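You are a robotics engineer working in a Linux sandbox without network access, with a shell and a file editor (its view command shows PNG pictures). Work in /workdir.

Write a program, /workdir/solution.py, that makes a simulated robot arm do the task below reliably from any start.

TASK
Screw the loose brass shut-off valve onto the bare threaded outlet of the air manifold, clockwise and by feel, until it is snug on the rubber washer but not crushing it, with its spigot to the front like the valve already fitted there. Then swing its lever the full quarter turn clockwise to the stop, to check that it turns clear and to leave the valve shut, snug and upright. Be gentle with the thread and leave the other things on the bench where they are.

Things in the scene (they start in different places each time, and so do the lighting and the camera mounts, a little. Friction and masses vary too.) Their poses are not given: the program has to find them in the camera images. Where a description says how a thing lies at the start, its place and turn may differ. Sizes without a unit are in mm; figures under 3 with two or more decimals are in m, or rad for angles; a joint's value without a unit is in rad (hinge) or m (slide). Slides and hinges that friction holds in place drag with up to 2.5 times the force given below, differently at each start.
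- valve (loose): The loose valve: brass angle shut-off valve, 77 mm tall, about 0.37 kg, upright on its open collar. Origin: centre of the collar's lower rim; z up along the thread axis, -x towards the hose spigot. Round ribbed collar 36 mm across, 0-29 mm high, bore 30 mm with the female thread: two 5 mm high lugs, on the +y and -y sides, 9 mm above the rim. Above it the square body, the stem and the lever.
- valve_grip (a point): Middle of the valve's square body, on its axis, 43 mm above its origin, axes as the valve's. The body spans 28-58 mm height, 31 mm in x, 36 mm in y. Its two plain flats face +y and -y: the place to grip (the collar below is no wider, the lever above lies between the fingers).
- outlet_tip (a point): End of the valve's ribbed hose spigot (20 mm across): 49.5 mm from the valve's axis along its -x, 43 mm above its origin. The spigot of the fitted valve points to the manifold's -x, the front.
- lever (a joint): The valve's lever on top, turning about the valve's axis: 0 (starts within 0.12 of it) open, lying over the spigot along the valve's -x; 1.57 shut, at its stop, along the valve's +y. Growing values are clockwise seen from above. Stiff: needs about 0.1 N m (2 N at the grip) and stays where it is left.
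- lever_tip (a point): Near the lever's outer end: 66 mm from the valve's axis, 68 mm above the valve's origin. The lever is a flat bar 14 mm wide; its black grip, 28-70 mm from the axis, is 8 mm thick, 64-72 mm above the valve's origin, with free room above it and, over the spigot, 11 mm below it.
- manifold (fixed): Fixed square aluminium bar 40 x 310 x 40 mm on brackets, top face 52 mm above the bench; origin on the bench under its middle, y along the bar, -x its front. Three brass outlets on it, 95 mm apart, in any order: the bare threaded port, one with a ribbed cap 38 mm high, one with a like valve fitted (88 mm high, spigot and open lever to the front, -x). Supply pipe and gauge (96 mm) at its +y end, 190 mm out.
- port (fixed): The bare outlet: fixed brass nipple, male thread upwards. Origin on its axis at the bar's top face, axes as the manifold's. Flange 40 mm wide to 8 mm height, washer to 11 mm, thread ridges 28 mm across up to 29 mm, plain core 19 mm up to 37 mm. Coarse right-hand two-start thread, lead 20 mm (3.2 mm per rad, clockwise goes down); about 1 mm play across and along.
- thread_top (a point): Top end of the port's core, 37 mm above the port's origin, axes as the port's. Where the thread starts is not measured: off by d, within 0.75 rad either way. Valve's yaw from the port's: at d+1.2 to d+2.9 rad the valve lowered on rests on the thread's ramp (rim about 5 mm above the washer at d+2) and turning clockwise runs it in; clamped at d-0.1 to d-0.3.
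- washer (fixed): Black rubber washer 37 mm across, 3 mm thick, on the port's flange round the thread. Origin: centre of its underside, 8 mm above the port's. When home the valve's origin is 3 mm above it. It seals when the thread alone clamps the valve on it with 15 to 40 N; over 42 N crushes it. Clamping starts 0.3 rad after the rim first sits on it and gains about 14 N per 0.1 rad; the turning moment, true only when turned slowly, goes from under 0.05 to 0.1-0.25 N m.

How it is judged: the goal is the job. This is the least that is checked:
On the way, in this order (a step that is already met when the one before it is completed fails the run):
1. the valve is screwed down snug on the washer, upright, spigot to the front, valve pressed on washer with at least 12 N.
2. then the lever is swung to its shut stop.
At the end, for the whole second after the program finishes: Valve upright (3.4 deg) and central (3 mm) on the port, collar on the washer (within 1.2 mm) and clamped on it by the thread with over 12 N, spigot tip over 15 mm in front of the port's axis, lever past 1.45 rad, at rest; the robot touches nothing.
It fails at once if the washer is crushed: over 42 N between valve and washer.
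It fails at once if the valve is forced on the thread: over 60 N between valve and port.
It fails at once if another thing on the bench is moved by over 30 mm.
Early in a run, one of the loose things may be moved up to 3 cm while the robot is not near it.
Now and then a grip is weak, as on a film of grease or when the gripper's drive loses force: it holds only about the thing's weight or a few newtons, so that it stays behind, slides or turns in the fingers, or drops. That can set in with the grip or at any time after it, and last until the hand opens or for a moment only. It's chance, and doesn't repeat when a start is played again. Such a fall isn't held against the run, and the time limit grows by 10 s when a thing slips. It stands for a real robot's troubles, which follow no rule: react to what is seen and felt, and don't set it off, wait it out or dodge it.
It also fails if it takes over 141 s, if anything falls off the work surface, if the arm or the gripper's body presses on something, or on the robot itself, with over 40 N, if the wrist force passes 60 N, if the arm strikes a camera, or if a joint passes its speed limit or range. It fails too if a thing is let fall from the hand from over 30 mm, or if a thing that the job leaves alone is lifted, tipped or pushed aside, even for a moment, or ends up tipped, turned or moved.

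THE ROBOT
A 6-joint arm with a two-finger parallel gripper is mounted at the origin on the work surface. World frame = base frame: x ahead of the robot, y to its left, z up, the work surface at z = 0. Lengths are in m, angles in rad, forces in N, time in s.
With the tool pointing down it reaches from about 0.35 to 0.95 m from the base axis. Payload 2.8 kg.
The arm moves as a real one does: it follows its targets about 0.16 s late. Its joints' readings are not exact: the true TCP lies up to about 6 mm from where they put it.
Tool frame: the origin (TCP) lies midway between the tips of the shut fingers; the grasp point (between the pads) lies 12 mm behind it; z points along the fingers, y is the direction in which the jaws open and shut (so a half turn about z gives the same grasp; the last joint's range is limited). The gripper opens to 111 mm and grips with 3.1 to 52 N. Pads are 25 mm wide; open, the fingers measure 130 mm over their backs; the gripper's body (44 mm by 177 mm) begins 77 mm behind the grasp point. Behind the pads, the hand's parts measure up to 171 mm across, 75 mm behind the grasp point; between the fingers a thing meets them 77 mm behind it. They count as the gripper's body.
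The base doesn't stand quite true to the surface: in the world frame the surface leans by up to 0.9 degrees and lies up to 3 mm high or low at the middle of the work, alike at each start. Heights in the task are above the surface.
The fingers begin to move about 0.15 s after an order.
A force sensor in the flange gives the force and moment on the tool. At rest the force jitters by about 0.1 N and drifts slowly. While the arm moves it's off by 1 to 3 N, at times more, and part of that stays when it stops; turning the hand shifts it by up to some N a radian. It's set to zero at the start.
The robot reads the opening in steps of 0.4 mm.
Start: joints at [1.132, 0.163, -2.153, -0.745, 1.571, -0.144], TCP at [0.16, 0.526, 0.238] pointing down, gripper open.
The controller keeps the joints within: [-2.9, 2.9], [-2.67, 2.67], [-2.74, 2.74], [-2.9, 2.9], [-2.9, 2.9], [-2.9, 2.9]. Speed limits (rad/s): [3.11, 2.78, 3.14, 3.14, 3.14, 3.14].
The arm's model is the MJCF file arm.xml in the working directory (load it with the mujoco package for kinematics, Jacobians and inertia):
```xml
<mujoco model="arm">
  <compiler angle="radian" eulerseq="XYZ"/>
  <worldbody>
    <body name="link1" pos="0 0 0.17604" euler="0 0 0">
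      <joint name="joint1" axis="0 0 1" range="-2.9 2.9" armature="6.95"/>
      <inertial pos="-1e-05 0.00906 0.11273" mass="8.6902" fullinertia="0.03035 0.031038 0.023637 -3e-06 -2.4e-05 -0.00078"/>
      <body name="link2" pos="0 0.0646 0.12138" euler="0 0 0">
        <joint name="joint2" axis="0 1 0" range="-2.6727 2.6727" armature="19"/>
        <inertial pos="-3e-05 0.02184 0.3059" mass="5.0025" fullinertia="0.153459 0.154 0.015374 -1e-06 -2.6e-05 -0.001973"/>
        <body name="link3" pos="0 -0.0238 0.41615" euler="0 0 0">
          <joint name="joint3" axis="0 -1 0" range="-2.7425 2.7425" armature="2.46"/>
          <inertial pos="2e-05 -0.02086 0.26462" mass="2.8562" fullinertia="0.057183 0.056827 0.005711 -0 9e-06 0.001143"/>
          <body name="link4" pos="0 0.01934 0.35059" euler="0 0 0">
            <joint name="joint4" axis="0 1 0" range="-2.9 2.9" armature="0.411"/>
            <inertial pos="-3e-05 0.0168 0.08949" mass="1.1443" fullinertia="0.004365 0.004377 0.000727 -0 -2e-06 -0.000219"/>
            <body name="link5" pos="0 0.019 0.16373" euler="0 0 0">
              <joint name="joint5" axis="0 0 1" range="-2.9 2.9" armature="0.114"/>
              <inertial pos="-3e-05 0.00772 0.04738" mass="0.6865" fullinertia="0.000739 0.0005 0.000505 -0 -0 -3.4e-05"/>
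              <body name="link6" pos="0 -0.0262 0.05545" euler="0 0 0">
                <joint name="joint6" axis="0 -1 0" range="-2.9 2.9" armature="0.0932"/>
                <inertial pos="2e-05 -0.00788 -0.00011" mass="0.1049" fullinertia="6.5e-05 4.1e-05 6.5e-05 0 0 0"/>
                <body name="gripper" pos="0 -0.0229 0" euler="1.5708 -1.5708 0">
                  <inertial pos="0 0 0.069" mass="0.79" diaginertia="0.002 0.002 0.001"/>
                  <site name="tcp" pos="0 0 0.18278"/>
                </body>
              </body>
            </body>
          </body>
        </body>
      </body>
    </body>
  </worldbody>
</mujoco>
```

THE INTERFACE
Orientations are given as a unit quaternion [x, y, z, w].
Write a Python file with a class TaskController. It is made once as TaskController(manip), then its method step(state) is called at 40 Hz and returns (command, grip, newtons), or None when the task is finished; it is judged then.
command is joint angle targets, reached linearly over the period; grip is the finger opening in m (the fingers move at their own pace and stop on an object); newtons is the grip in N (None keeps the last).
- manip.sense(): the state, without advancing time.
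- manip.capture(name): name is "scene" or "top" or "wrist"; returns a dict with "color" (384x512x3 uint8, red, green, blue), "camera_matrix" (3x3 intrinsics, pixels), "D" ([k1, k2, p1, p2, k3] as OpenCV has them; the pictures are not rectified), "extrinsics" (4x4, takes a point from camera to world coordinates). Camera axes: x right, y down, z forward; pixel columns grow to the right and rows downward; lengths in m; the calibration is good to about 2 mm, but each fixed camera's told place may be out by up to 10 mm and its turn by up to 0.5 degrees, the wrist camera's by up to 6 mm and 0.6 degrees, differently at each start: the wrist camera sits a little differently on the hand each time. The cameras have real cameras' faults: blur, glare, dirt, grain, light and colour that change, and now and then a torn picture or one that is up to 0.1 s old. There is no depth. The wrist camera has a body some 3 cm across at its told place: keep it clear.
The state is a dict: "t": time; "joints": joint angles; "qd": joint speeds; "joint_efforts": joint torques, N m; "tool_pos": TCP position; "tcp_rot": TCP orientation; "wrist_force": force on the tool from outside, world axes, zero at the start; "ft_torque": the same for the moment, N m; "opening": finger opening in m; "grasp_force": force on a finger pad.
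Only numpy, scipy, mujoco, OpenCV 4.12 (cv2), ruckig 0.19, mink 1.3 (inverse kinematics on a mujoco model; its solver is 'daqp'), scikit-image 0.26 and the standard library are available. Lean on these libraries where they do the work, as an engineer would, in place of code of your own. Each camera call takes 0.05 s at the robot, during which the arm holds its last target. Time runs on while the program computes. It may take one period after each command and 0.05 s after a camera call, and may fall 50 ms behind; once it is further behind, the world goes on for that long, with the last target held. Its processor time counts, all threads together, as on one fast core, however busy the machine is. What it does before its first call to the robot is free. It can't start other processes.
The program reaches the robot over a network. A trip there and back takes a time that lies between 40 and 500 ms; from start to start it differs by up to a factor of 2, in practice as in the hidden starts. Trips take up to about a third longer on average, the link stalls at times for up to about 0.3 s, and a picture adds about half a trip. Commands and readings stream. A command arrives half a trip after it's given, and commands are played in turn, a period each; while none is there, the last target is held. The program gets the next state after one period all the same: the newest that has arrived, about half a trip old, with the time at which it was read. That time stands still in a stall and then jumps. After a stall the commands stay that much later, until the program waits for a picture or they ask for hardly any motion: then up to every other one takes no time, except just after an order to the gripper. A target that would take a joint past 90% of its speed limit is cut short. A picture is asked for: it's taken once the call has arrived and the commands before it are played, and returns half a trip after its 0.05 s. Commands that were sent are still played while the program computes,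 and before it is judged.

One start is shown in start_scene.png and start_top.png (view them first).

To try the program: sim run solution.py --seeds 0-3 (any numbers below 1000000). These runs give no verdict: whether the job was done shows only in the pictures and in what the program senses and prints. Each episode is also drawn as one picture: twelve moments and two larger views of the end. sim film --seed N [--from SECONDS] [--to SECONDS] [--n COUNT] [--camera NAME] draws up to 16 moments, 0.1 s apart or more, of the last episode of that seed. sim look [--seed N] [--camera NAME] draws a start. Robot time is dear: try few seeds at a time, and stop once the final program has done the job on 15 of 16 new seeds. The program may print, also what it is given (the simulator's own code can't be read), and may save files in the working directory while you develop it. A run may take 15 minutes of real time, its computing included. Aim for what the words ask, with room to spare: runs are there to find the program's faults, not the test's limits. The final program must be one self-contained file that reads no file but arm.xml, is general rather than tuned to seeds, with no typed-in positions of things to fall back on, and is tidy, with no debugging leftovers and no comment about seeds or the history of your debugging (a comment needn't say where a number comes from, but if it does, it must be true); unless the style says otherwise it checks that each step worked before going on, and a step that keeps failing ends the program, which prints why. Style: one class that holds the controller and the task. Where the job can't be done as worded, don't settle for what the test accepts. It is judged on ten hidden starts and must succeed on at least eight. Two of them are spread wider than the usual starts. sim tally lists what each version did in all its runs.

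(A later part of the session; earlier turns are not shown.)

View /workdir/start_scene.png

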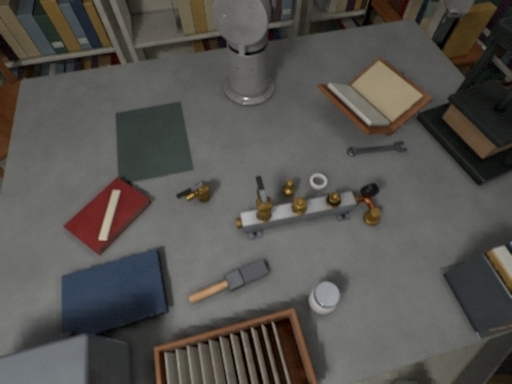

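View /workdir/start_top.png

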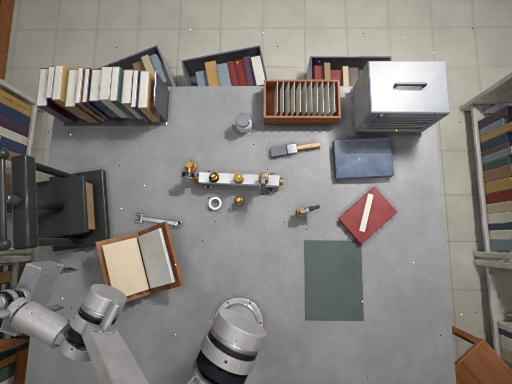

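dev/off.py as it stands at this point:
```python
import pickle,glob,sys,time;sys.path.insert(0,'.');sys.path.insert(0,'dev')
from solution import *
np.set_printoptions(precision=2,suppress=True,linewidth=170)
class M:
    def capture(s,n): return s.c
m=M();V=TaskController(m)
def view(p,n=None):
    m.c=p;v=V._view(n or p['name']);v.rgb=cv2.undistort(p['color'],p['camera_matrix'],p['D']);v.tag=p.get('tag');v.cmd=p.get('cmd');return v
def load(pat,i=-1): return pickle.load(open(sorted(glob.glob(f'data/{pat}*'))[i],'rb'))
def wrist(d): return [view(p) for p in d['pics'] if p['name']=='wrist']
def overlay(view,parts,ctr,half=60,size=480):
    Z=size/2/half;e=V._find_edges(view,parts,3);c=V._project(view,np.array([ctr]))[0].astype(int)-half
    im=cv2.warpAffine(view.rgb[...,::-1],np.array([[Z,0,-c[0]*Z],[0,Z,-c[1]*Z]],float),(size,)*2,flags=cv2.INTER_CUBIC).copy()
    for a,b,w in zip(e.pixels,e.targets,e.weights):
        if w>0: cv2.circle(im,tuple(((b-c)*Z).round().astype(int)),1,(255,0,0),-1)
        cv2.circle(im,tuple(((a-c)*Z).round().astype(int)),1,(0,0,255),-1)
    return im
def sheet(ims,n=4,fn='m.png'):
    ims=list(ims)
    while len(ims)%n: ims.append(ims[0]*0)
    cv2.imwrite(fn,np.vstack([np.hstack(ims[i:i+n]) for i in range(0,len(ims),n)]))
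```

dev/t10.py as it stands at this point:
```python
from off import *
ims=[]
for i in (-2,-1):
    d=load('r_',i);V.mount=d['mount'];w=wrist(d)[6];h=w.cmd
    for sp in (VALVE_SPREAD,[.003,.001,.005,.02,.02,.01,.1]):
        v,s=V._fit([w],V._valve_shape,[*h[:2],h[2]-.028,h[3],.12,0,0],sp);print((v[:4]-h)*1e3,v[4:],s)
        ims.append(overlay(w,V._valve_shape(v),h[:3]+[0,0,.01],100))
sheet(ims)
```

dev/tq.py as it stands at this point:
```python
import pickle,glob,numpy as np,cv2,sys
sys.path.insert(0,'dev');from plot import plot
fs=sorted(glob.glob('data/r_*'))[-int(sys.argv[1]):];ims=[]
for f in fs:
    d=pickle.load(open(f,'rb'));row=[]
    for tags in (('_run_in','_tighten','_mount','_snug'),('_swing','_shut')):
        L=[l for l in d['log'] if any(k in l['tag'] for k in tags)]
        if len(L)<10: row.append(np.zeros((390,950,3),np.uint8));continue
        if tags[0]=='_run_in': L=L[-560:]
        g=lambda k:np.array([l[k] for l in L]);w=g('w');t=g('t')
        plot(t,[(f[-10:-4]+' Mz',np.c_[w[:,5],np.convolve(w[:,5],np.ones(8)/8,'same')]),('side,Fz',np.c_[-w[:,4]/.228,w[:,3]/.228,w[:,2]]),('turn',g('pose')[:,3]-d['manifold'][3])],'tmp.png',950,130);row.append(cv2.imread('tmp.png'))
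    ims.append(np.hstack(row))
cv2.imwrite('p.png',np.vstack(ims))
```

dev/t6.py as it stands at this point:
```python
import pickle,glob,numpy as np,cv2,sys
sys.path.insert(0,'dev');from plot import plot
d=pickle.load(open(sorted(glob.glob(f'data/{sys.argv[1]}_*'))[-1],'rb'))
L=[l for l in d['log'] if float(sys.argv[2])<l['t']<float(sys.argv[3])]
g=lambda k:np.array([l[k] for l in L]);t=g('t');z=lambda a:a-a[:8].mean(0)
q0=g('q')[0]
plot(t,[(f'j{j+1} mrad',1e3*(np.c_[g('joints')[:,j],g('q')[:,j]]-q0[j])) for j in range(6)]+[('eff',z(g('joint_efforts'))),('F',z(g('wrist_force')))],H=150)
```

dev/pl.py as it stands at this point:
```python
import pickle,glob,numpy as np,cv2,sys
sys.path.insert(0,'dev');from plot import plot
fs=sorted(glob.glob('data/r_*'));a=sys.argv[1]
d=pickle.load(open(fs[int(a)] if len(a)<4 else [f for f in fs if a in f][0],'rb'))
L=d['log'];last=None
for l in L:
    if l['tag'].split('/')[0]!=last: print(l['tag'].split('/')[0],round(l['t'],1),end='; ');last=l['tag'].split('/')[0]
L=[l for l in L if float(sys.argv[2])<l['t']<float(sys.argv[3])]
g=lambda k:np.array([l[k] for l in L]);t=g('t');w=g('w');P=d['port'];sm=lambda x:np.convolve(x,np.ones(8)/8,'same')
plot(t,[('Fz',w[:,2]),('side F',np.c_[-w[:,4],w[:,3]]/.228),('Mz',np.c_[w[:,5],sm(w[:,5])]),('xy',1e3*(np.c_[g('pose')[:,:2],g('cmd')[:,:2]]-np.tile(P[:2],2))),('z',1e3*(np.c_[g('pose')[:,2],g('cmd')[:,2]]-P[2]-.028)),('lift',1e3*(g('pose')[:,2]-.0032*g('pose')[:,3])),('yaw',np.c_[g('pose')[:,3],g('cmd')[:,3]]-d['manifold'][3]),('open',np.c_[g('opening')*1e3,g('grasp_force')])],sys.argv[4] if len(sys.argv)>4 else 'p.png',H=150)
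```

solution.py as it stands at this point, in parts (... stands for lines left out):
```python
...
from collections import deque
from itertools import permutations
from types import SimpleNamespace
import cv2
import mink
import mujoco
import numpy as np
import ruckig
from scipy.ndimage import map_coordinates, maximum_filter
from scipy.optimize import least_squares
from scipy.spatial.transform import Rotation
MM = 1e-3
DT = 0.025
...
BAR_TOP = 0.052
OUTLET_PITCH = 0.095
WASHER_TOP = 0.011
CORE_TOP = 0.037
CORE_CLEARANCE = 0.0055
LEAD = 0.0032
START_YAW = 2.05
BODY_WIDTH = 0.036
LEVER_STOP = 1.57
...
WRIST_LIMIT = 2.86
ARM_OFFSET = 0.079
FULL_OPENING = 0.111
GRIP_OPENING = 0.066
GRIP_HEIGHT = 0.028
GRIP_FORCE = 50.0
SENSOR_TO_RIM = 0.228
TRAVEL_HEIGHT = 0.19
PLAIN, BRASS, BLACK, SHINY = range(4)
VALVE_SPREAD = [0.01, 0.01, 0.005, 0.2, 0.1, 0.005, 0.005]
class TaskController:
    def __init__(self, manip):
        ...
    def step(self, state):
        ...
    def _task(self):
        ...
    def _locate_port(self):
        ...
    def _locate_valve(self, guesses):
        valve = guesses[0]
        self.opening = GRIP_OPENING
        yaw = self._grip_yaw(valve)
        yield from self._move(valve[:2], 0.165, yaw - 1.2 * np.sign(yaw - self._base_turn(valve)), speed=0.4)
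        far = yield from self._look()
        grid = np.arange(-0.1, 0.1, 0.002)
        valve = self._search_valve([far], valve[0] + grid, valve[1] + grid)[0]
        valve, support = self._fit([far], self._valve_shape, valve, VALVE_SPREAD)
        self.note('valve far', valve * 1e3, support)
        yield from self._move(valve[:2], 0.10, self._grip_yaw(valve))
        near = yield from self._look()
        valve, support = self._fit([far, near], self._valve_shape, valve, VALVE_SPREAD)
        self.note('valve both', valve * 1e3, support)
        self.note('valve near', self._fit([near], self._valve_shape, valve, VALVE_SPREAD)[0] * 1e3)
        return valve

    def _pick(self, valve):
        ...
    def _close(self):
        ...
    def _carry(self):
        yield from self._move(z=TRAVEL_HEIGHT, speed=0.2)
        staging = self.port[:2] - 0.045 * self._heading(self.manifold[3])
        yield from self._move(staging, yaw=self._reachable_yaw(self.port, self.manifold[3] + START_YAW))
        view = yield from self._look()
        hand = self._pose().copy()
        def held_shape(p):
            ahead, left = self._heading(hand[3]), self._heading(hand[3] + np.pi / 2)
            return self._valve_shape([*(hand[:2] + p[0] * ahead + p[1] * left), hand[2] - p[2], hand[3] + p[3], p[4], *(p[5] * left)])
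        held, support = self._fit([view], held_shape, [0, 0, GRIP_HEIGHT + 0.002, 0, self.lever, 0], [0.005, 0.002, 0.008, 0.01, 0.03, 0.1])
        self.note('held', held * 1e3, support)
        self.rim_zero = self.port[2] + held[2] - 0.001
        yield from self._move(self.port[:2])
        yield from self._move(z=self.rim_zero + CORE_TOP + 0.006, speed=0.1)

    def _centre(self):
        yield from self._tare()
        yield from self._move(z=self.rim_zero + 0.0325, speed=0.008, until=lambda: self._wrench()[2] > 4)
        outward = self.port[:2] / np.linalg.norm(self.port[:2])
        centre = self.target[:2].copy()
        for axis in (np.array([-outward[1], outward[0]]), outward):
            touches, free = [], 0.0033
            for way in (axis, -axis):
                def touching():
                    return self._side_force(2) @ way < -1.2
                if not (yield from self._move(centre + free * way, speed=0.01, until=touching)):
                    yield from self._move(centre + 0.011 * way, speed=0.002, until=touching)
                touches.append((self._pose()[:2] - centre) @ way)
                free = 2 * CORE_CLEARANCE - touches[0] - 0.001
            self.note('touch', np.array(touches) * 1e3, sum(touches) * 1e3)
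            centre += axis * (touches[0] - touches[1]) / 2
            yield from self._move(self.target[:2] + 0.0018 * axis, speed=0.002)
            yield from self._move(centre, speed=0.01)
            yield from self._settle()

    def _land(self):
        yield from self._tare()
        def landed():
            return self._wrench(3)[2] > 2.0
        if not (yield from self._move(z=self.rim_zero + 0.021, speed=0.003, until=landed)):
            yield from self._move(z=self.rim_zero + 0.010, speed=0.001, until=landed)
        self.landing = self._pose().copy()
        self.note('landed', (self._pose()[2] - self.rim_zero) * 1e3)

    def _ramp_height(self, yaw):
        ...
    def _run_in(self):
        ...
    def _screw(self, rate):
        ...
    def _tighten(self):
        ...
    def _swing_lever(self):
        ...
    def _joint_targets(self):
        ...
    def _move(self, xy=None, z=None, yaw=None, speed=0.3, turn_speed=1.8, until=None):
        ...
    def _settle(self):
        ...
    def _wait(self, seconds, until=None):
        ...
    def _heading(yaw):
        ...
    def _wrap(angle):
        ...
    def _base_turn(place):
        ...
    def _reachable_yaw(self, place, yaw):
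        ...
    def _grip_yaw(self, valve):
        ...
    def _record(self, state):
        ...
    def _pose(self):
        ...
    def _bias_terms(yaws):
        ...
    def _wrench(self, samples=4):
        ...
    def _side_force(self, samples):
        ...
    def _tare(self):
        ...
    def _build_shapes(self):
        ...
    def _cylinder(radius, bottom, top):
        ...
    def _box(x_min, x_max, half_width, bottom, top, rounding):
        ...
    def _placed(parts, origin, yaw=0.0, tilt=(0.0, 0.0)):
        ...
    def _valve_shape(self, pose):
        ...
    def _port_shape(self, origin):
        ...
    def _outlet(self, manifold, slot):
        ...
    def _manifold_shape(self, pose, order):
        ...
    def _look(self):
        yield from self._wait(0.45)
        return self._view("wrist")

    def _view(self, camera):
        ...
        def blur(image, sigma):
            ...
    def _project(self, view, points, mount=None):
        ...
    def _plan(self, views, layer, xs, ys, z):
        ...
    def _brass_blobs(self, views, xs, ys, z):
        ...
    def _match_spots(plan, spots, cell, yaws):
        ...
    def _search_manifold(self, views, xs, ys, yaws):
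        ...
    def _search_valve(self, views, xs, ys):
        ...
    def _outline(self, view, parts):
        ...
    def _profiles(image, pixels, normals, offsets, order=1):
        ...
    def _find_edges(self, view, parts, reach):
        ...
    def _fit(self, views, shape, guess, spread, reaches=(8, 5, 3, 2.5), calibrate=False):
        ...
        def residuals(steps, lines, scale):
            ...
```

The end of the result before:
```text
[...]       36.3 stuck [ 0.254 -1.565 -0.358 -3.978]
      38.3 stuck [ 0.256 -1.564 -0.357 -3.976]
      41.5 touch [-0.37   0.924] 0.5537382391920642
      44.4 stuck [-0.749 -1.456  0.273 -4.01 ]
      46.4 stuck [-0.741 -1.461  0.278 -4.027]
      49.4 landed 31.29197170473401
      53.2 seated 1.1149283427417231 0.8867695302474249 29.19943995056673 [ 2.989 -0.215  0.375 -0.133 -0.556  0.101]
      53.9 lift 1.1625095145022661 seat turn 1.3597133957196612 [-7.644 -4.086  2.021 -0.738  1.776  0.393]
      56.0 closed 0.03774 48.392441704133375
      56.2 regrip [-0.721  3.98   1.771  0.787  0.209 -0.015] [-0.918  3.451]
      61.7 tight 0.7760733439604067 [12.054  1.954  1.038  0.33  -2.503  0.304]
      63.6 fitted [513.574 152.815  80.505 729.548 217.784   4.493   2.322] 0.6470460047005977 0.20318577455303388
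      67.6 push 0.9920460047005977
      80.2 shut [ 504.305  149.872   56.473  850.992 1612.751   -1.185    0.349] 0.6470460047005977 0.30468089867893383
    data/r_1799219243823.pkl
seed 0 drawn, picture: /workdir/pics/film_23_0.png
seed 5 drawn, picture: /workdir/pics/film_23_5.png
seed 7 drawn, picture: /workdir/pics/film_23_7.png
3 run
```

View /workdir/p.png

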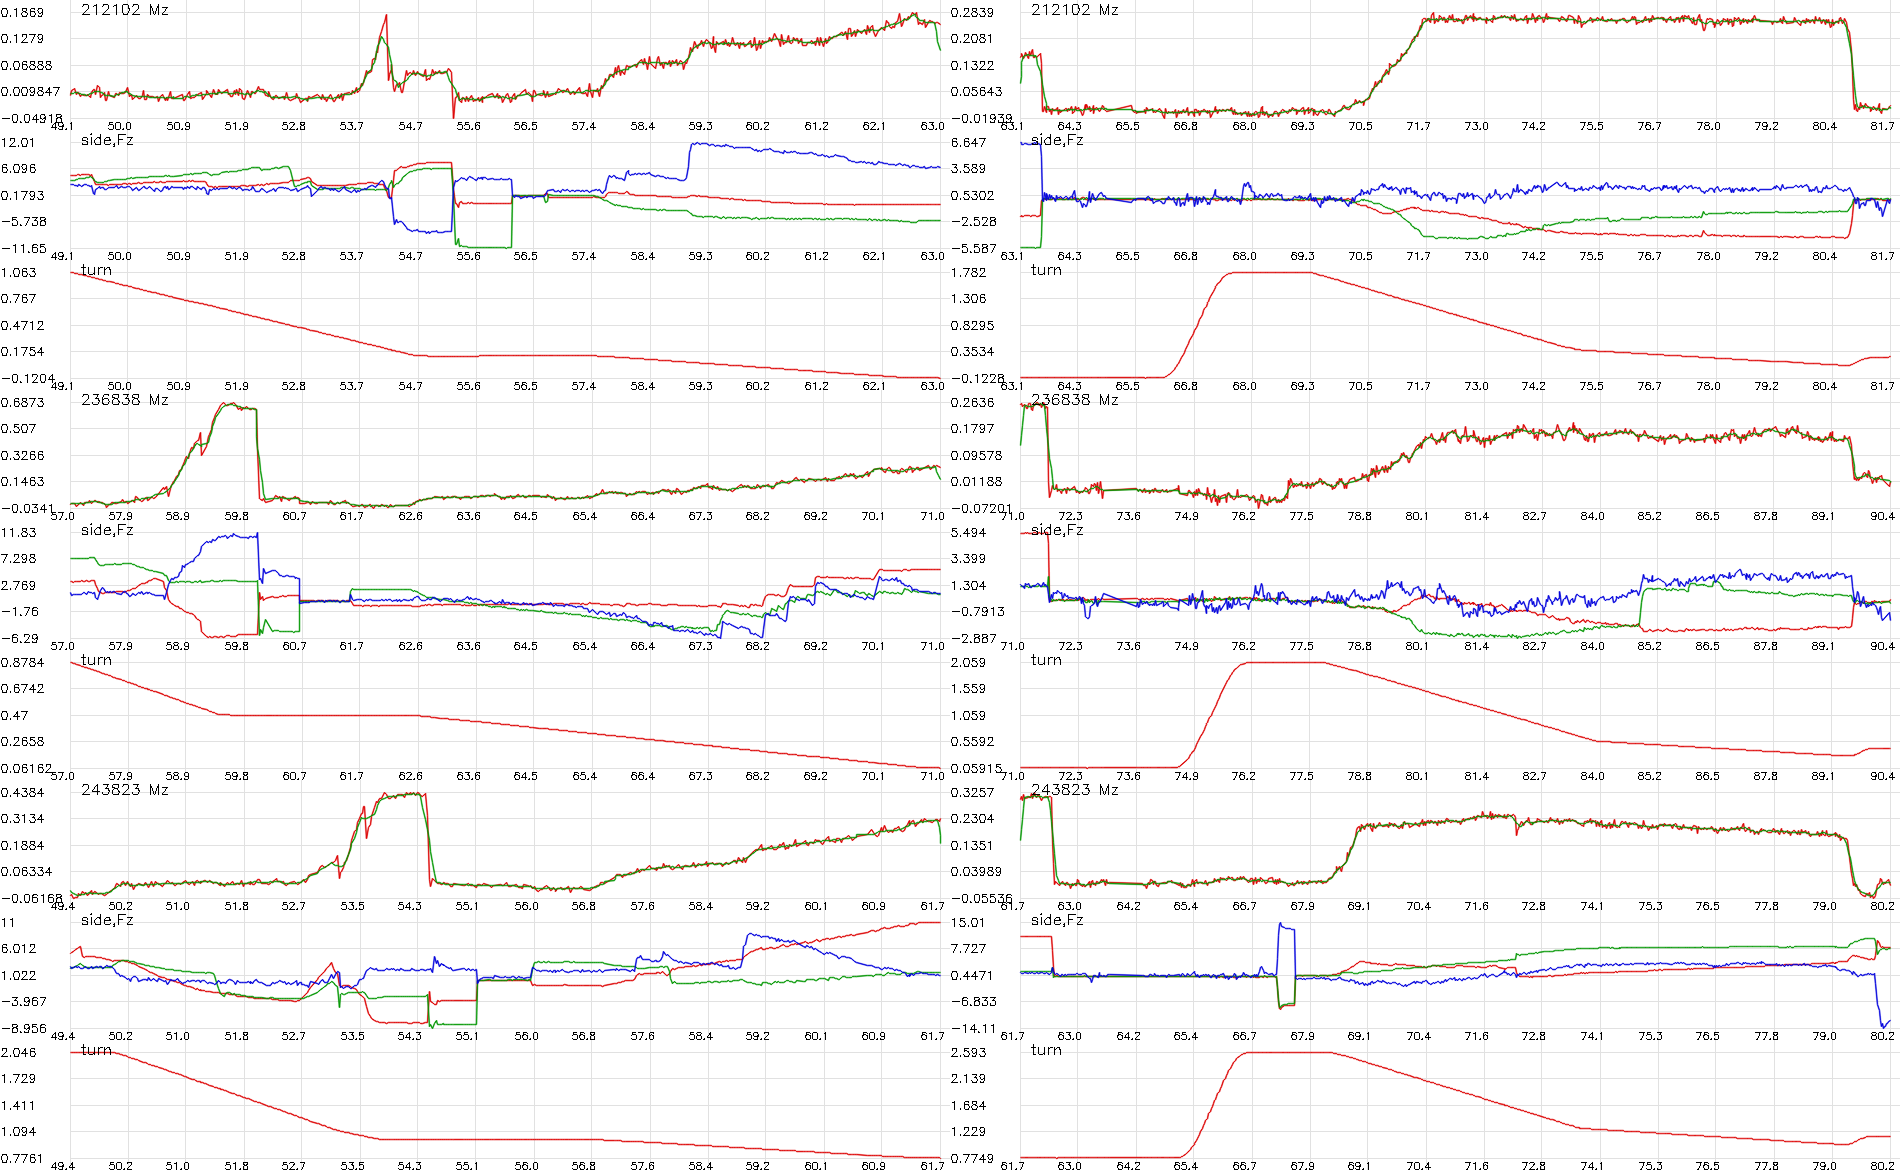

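```bash
cd /workdir; python - <<'EOF'
s=open('solution.py').read()
a='''        return self._view("wrist")
'''
assert a in s
s=s.replace(a,'''        view = self._view("wrist")
        self._record(self.manip.sense())
        return view
''')
open('solution.py','w').write(s)
EOF
cat > dev/t10.py <<'EOF'
from off import *
ims=[]
for i in (-3,-2,-1):
    d=load('r_',i);V.mount=d['mount'];W=wrist(d);w=W[6];hand=w.cmd;lever=[n[1][1][4] for n in d['notes'] if n[1][0]=='valve both'][0]/1e3
    vz=[n[1][1] for n in d['notes'] if n[1][0]=='valve both'][0]/1e3
    def held(p):
        a,l=V._heading(hand[3]),V._heading(hand[3]+np.pi/2)
        return V._valve_shape([*(hand[:2]+p[0]*a+p[1]*l),hand[2]-p[2],hand[3]+p[3],p[4],*(p[5]*l)])
    for k in range(2):
        v,s=V._fit([w],held,[0,0,.03,0,lever,0],[.005,.002,.008,.01,.03,.1]);print(v*1e3,s)
        if k: break
        ims.append(overlay(w,held(v),hand[:3]+[0,0,.01],100))
        P=d['port'];ims+=[overlay(W[k],V._port_shape(P),P+[0,0,.015],40) for k in (0,1,3)]
        class J(TaskController):
            def _find_edges(s,view,parts,reach):
                return TaskController._find_edges(s,view,parts,reach)
        j,s=V._fit(W[:6],lambda x:V._port_shape(x[:3])+V._valve_shape(x[3:]),np.r_[P,vz],[.01]*3+VALVE_SPREAD,(4,3,3,2.5),True)
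        print('  joint',j[:3]*1e3,P*1e3,j[3:]*1e3,vz[:3]*1e3,V.mount*1e3,d['mount']*1e3)
sheet(ims)
EOF
python dev/t10.py
```

View /workdir/m.png

```text
[ -1.5   -0.72  30.79   1.51 127.34 -17.34] 0.5408526768613869
  joint [603.33 191.95  53.34] [603.33 191.94  53.69] [ 546.15 -175.04    6.33  -22.09  124.82   -2.64    0.29] [ 546.39 -175.29    7.56] [-2.28 -5.17 -2.31 -4.13  5.84  0.15] [-0.8  -4.21 -1.01 -0.99  0.28  0.18]
[ -0.88  -0.06  29.57  -1.19 125.27 -13.33] 0.5076991230684822
[-2.44 -0.64 34.34 -0.31 22.36 -9.86] 0.4699828732164575
  joint [568.12 199.86  48.85] [568.15 199.84  49.83] [ 422.97 -339.53    3.55  736.53   29.35   -9.21    3.49] [ 423.25 -339.39    4.63] [ -0.52   2.21   0.44  -4.4   -3.39 -10.29] [ 0.83  2.47  1.06 -4.52 -8.28 -7.45]
[ -2.26  -0.1   34.42  -0.85  18.99 -10.45] 0.45691219677208317
[  0.75   0.85  25.5    9.23 116.43 -18.62] 0.49660160089977645
  joint [505.79 149.34  52.08] [505.78 149.38  52.94] [ 430.16 -396.23    5.44 -722.64  103.96   -4.77   -0.41] [ 430.21 -395.87    5.53] [ 1.7  -1.48 -0.7   1.77 -0.4   2.61] [ 0.96 -0.35 -0.02  4.99  2.04  1.76]
[  1.43   0.5   24.88   8.77 115.2  -15.11] 0.4996694758390805
```

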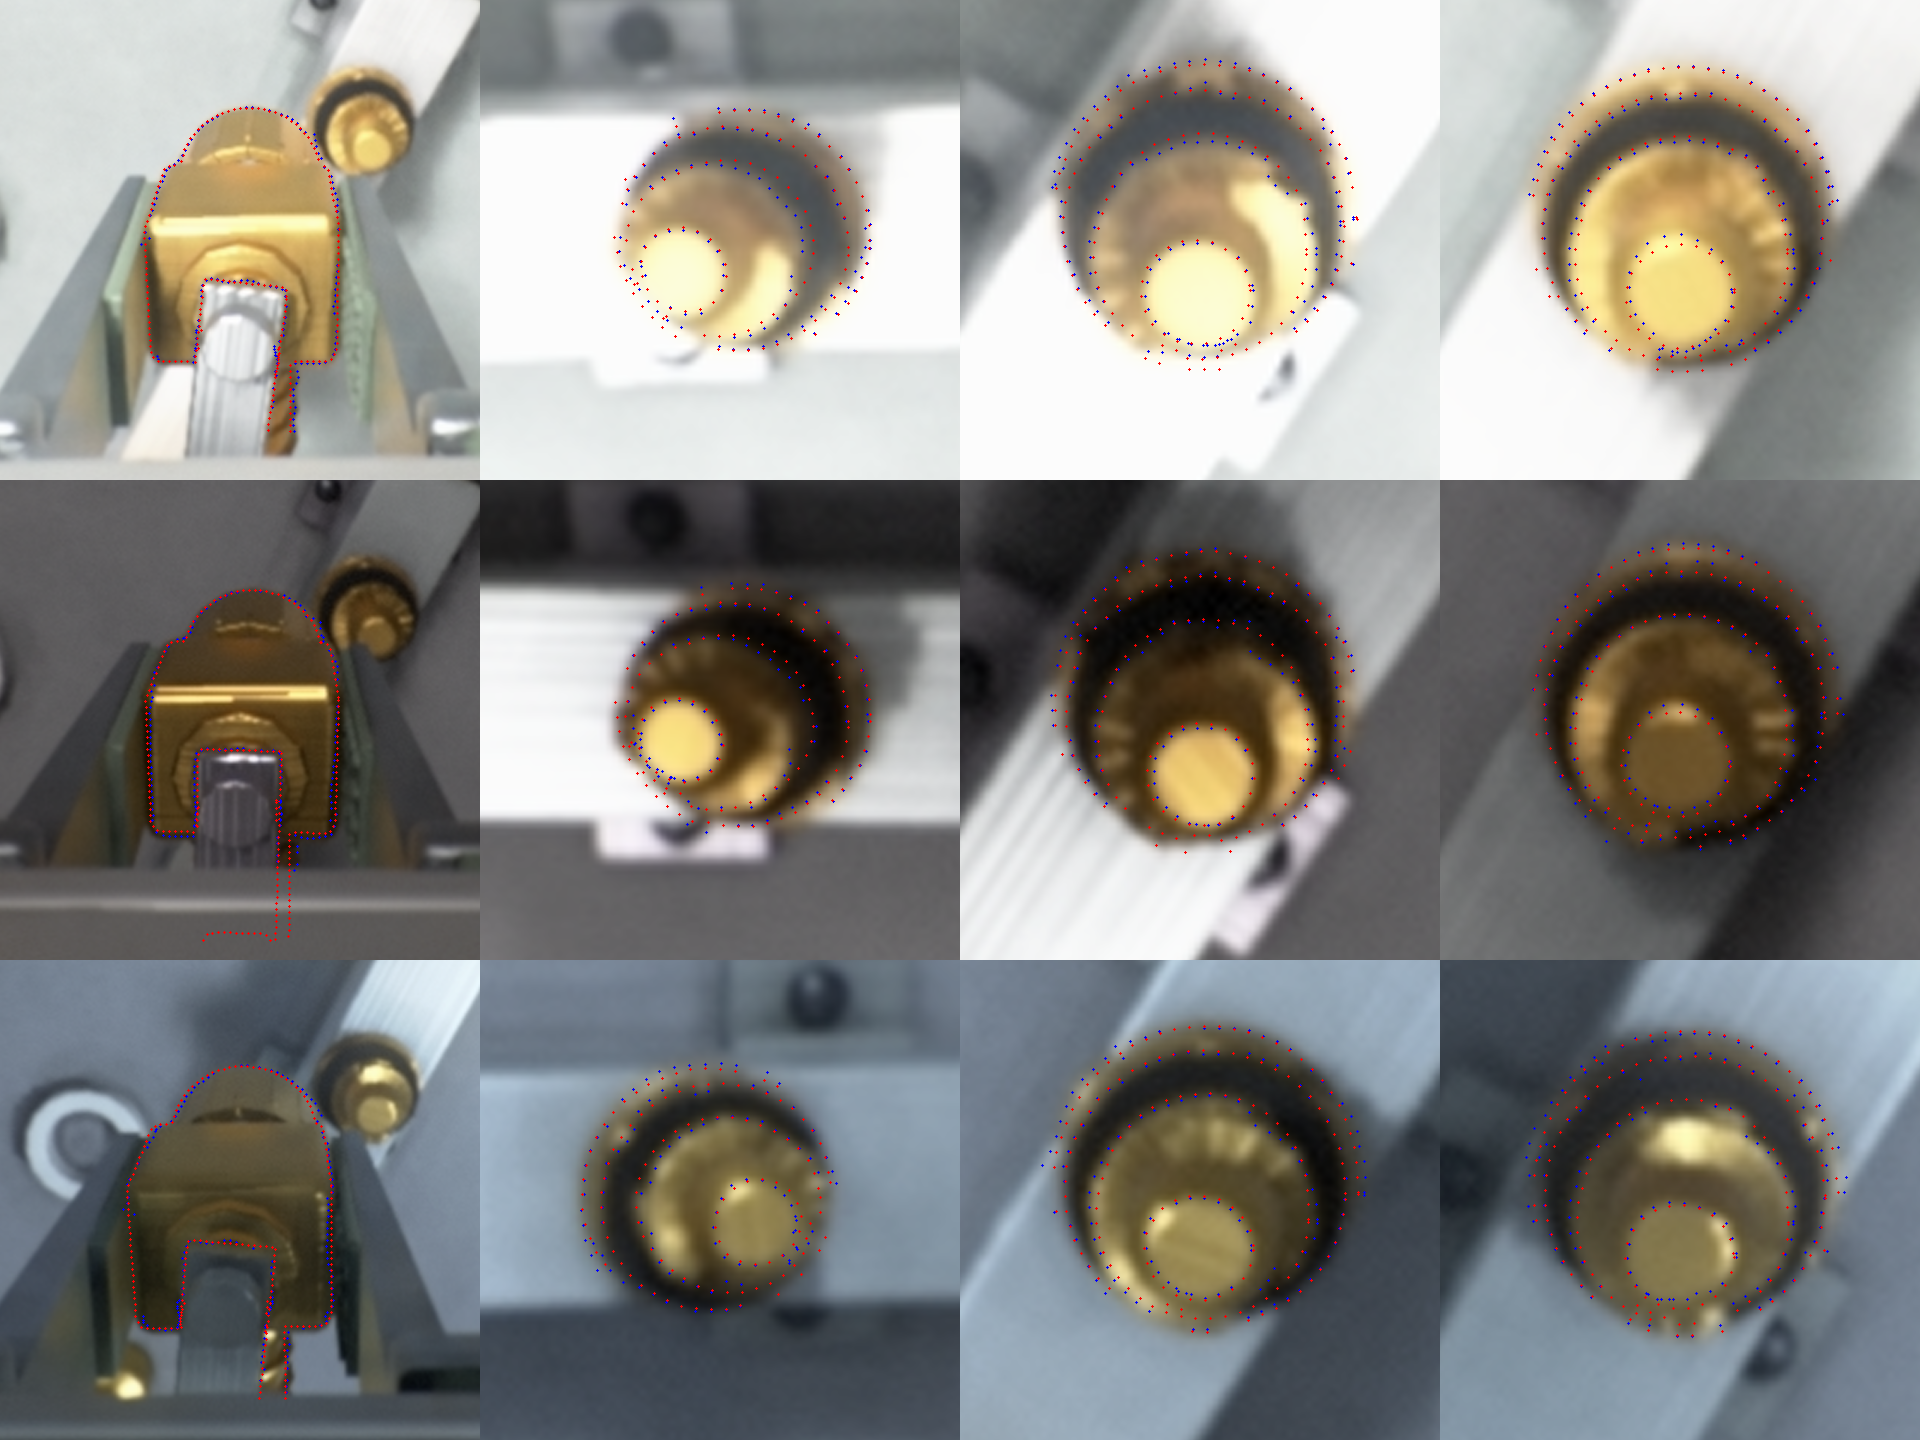

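```bash
cd /workdir; python - <<'EOF'
s=open('solution.py').read()
def rep(a,b):
    global s
    assert a in s,a
    s=s.replace(a,b)
def between(a,b,new):
    global s
    i=s.index(a);j=s.index(b,i);s=s[:i]+new+s[j:]
between("        self.rim_zero = self.port[2] + held","        outward =",'''        self.depth = held[2]

    def _centre(self):
        beside = self.port[:2] + 0.0165 * self._heading(self.target[3] + np.pi / 2)
        top = self.port[2] + CORE_TOP
        yield from self._move(beside)
        yield from self._move(z=top + max(self.depth, GRIP_HEIGHT) + 0.005, speed=0.1)
        yield from self._tare()
        if not (yield from self._move(z=top + GRIP_HEIGHT - 0.009, speed=0.002, until=lambda: self._wrench(2)[2] > 1.8)):
            raise RuntimeError("no top")
        self.rim_zero = self._pose()[2] - CORE_TOP
        self.note('depth', (self.rim_zero - self.port[2]) * 1e3)
        yield from self._move(z=self.rim_zero + CORE_TOP + 0.005, speed=0.03)
        yield from self._move(self.port[:2], speed=0.03)
        yield from self._move(z=self.rim_zero + CORE_TOP + 0.002, speed=0.01)
        yield from self._move(z=self.rim_zero + 0.033, speed=0.005, until=lambda: self._wrench()[2] > 4)
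''')
rep("- [5, 45]","- [5, 68]")
rep("""        self.landing = self._pose().copy()
""","""        self.landing = self._pose().copy()
        if self.landing[2] - self.rim_zero > 0.0205:
            raise RuntimeError("landed high")
""")
rep("""            centre += axis""","""            if not 0.009 < sum(touches) < 0.016:
                raise RuntimeError("bad touches")
            centre += axis""")
open('solution.py','w').write(s)
EOF
cat solution.py dev/wrap.py dev/x1.py > dev/logged.py; sim run dev/logged.py --seeds 0,5; python dev/tq.py 2
```

View /workdir/p.png

```text
seed 0: ran (95.31 s, 0.65 s of it while the program computed)
  peaks (forces smoothed over 0.04 s; joint_speed as a share of its limit): {'wrist_N': 8.77, 'joint_speed': 0.57}
  printed:
       4.7 orders [((-1, 0, 1), 0.3), ((-1, 1, 0), 0.24), ((0, -1, 1), 0.24), ((0, 1, -1), 0.53), ((1, -1, 0), 0.34), ((1, 0, -1), 0.63)] [ 0.579  0.1    0.053 -0.22 ]
      11.8 port [603.364 191.926  53.713] [-0.707 -4.091 -0.977 -0.532  0.015  0.084] 0.6772314186995927
      15.3 valve far [ 546.134 -174.488    4.636  -26.411  120.602   -0.943    0.714] 0.7151955531015385
      17.6 valve both [ 546.413 -175.267    7.514  -27.171  120.226   -1.122    1.201] 0.6968280988355524
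      17.6 valve near [ 546.311 -175.38     7.058  -22.991  123.051   -2.644   -0.574]
      20.2 closed 0.03589 49.76162910461426
      24.4 held [ -1.154  -0.685  31.078  -6.76  123.953 -19.415] 0.5450867538879787
      31.2 depth 28.15117234761811
      39.0 touch [6.027 5.888] 11.915302097955747
      45.8 touch [4.971 7.123] 12.094044328503129
      55.6 landed 18.699415824381145
      68.7 seated -0.4480488952191261 0.5013016747638654 11.205549597307602 [-2.113 -0.783  4.713 -0.052  0.473  0.068]
      69.3 lift 0.6953333326977923 seat turn -0.33425375431973764 [-3.742 -3.902  9.929 -0.688  0.669  0.23 ]
      71.4 closed 0.03589 49.93986368179321
      71.7 regrip [ 0.7    0.261 -0.111  0.019 -0.069  0.044] [0.304 0.082]
      76.2 tight -0.7281710935518315 [ 2.166 -3.771  0.082 -0.697 -0.565  0.527]
      78.6 fitted [ 602.208  193.924   61.454 -933.197  118.436   -0.893   -0.37 ] -0.9484455845420131 0.6528647175439103
      81.9 push -0.6034455845420131
      93.7 shut [ 602.077  193.573   59.414 -941.831 1554.641   -1.194   -4.374] -0.9484455845420131 0.5250908571880604
    data/r_1799219418879.pkl
seed 5: ran (107.3 s, 0.72 s of it while the program computed)
  peaks (forces smoothed over 0.04 s; joint_speed as a share of its limit): {'wrist_N': 34.51, 'joint_speed': 0.6}
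  printed:
       5.5 orders [((-1, 0, 1), 0.36), ((-1, 1, 0), 0.27), ((0, -1, 1), 0.31), ((0, 1, -1), 0.62), ((1, -1, 0), 0.41), ((1, 0, -1), 0.76)] [ 0.562  0.103  0.047 -0.11 ]
      13.9 port [568.133 199.872  49.708] [ 0.75   2.489  1.023 -4.304 -8.005 -7.234] 0.7924986550987727
      17.2 valve far [ 420.213 -337.834   -4.454  729.039   32.071   -1.563   -1.005] 0.7207694623420339
      19.8 valve both [ 423.156 -339.367    4.434  734.843   30.179   -4.867    3.367] 0.7117488802902322
      19.8 valve near [ 421.852 -340.7     -0.838  743.772   39.996   -7.779    3.702]
      22.1 stuck [-0.98  -0.58  -0.716 -2.075]
      23.7 closed 0.03589 49.838694950312856
      28.7 held [-1.386 -0.713 33.119  4.741 36.608 -1.55 ] 0.5436377335542276
      36.8 depth 28.046389570363978
      45.4 touch [6.801 5.034] 11.835602096056212
      53.3 touch [5.161 6.917] 12.077797493233067
      64.6 landed 17.90436876870101
      75.0 seated -0.003461075370551542 -0.10125623333379075 11.231006846364966 [ 0.832  2.925 20.313  0.745 -0.237  0.1  ]
      75.7 lift 0.14613067267243984 seat turn -0.06645869393760775 [-0.267  3.201 20.537  0.645 -0.119  0.159]
      78.0 closed 0.03589 49.95491935776954
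      78.2 regrip [-0.519  0.625 -0.048  0.003  0.098 -0.009] [-0.429  0.013]
      86.6 tight -0.4971235838486235 [  0.615   2.002 -34.284   0.541  -0.335   0.283]
      89.3 fitted [ 566.013  201.067   55.362 -593.438   42.3     -1.371    0.745] -0.6075308021662837 0.6761067124972987
      92.6 push -0.26253080216628377
     105.6 shut [ 565.331  201.017   50.928 -611.668 1563.862    0.961   -2.185] -0.6075308021662837 0.6287624910854104
    data/r_1799219437289.pkl
seed 0 drawn, picture: /workdir/pics/film_25_0.png
seed 5 drawn, picture: /workdir/pics/film_25_5.png
2 run
```

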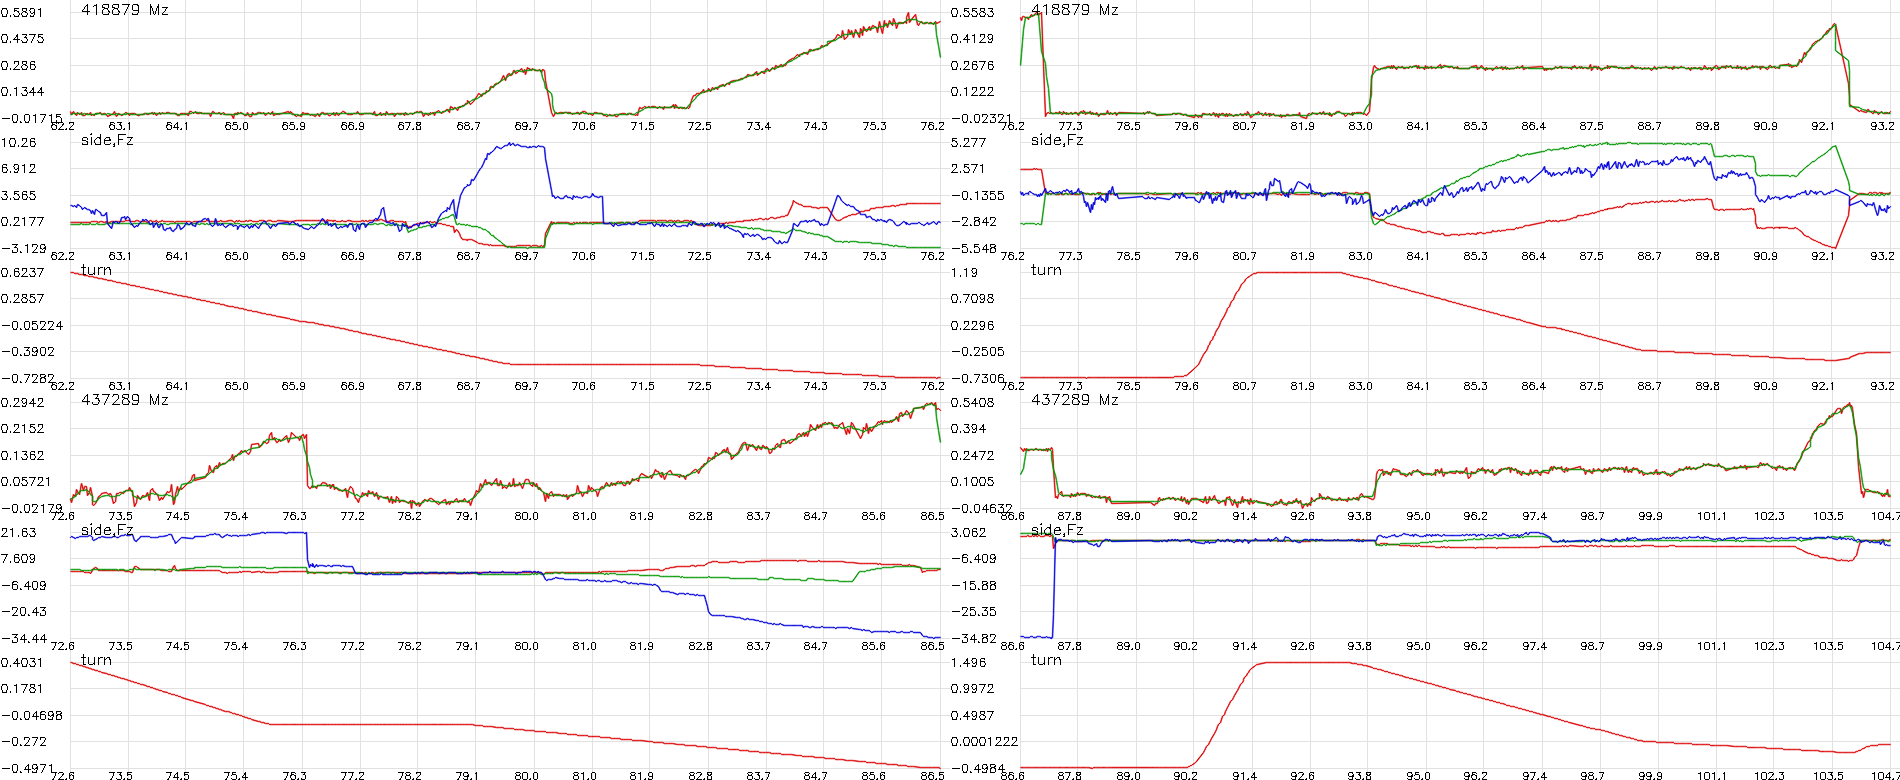

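```bash
cd /workdir; python dev/t6.py r 62 87; python dev/pl.py -1 62 87 p2.png
```

View /workdir/p.png

View /workdir/p2.png

```text
 0.0; _locate_port 2.3; _locate_valve 13.1; _pick 18.9; _carry 23.7; _centre 27.8; _land 55.7; _run_in 64.6; _tighten 75.0; _swing_lever 86.6;  104.7;
```

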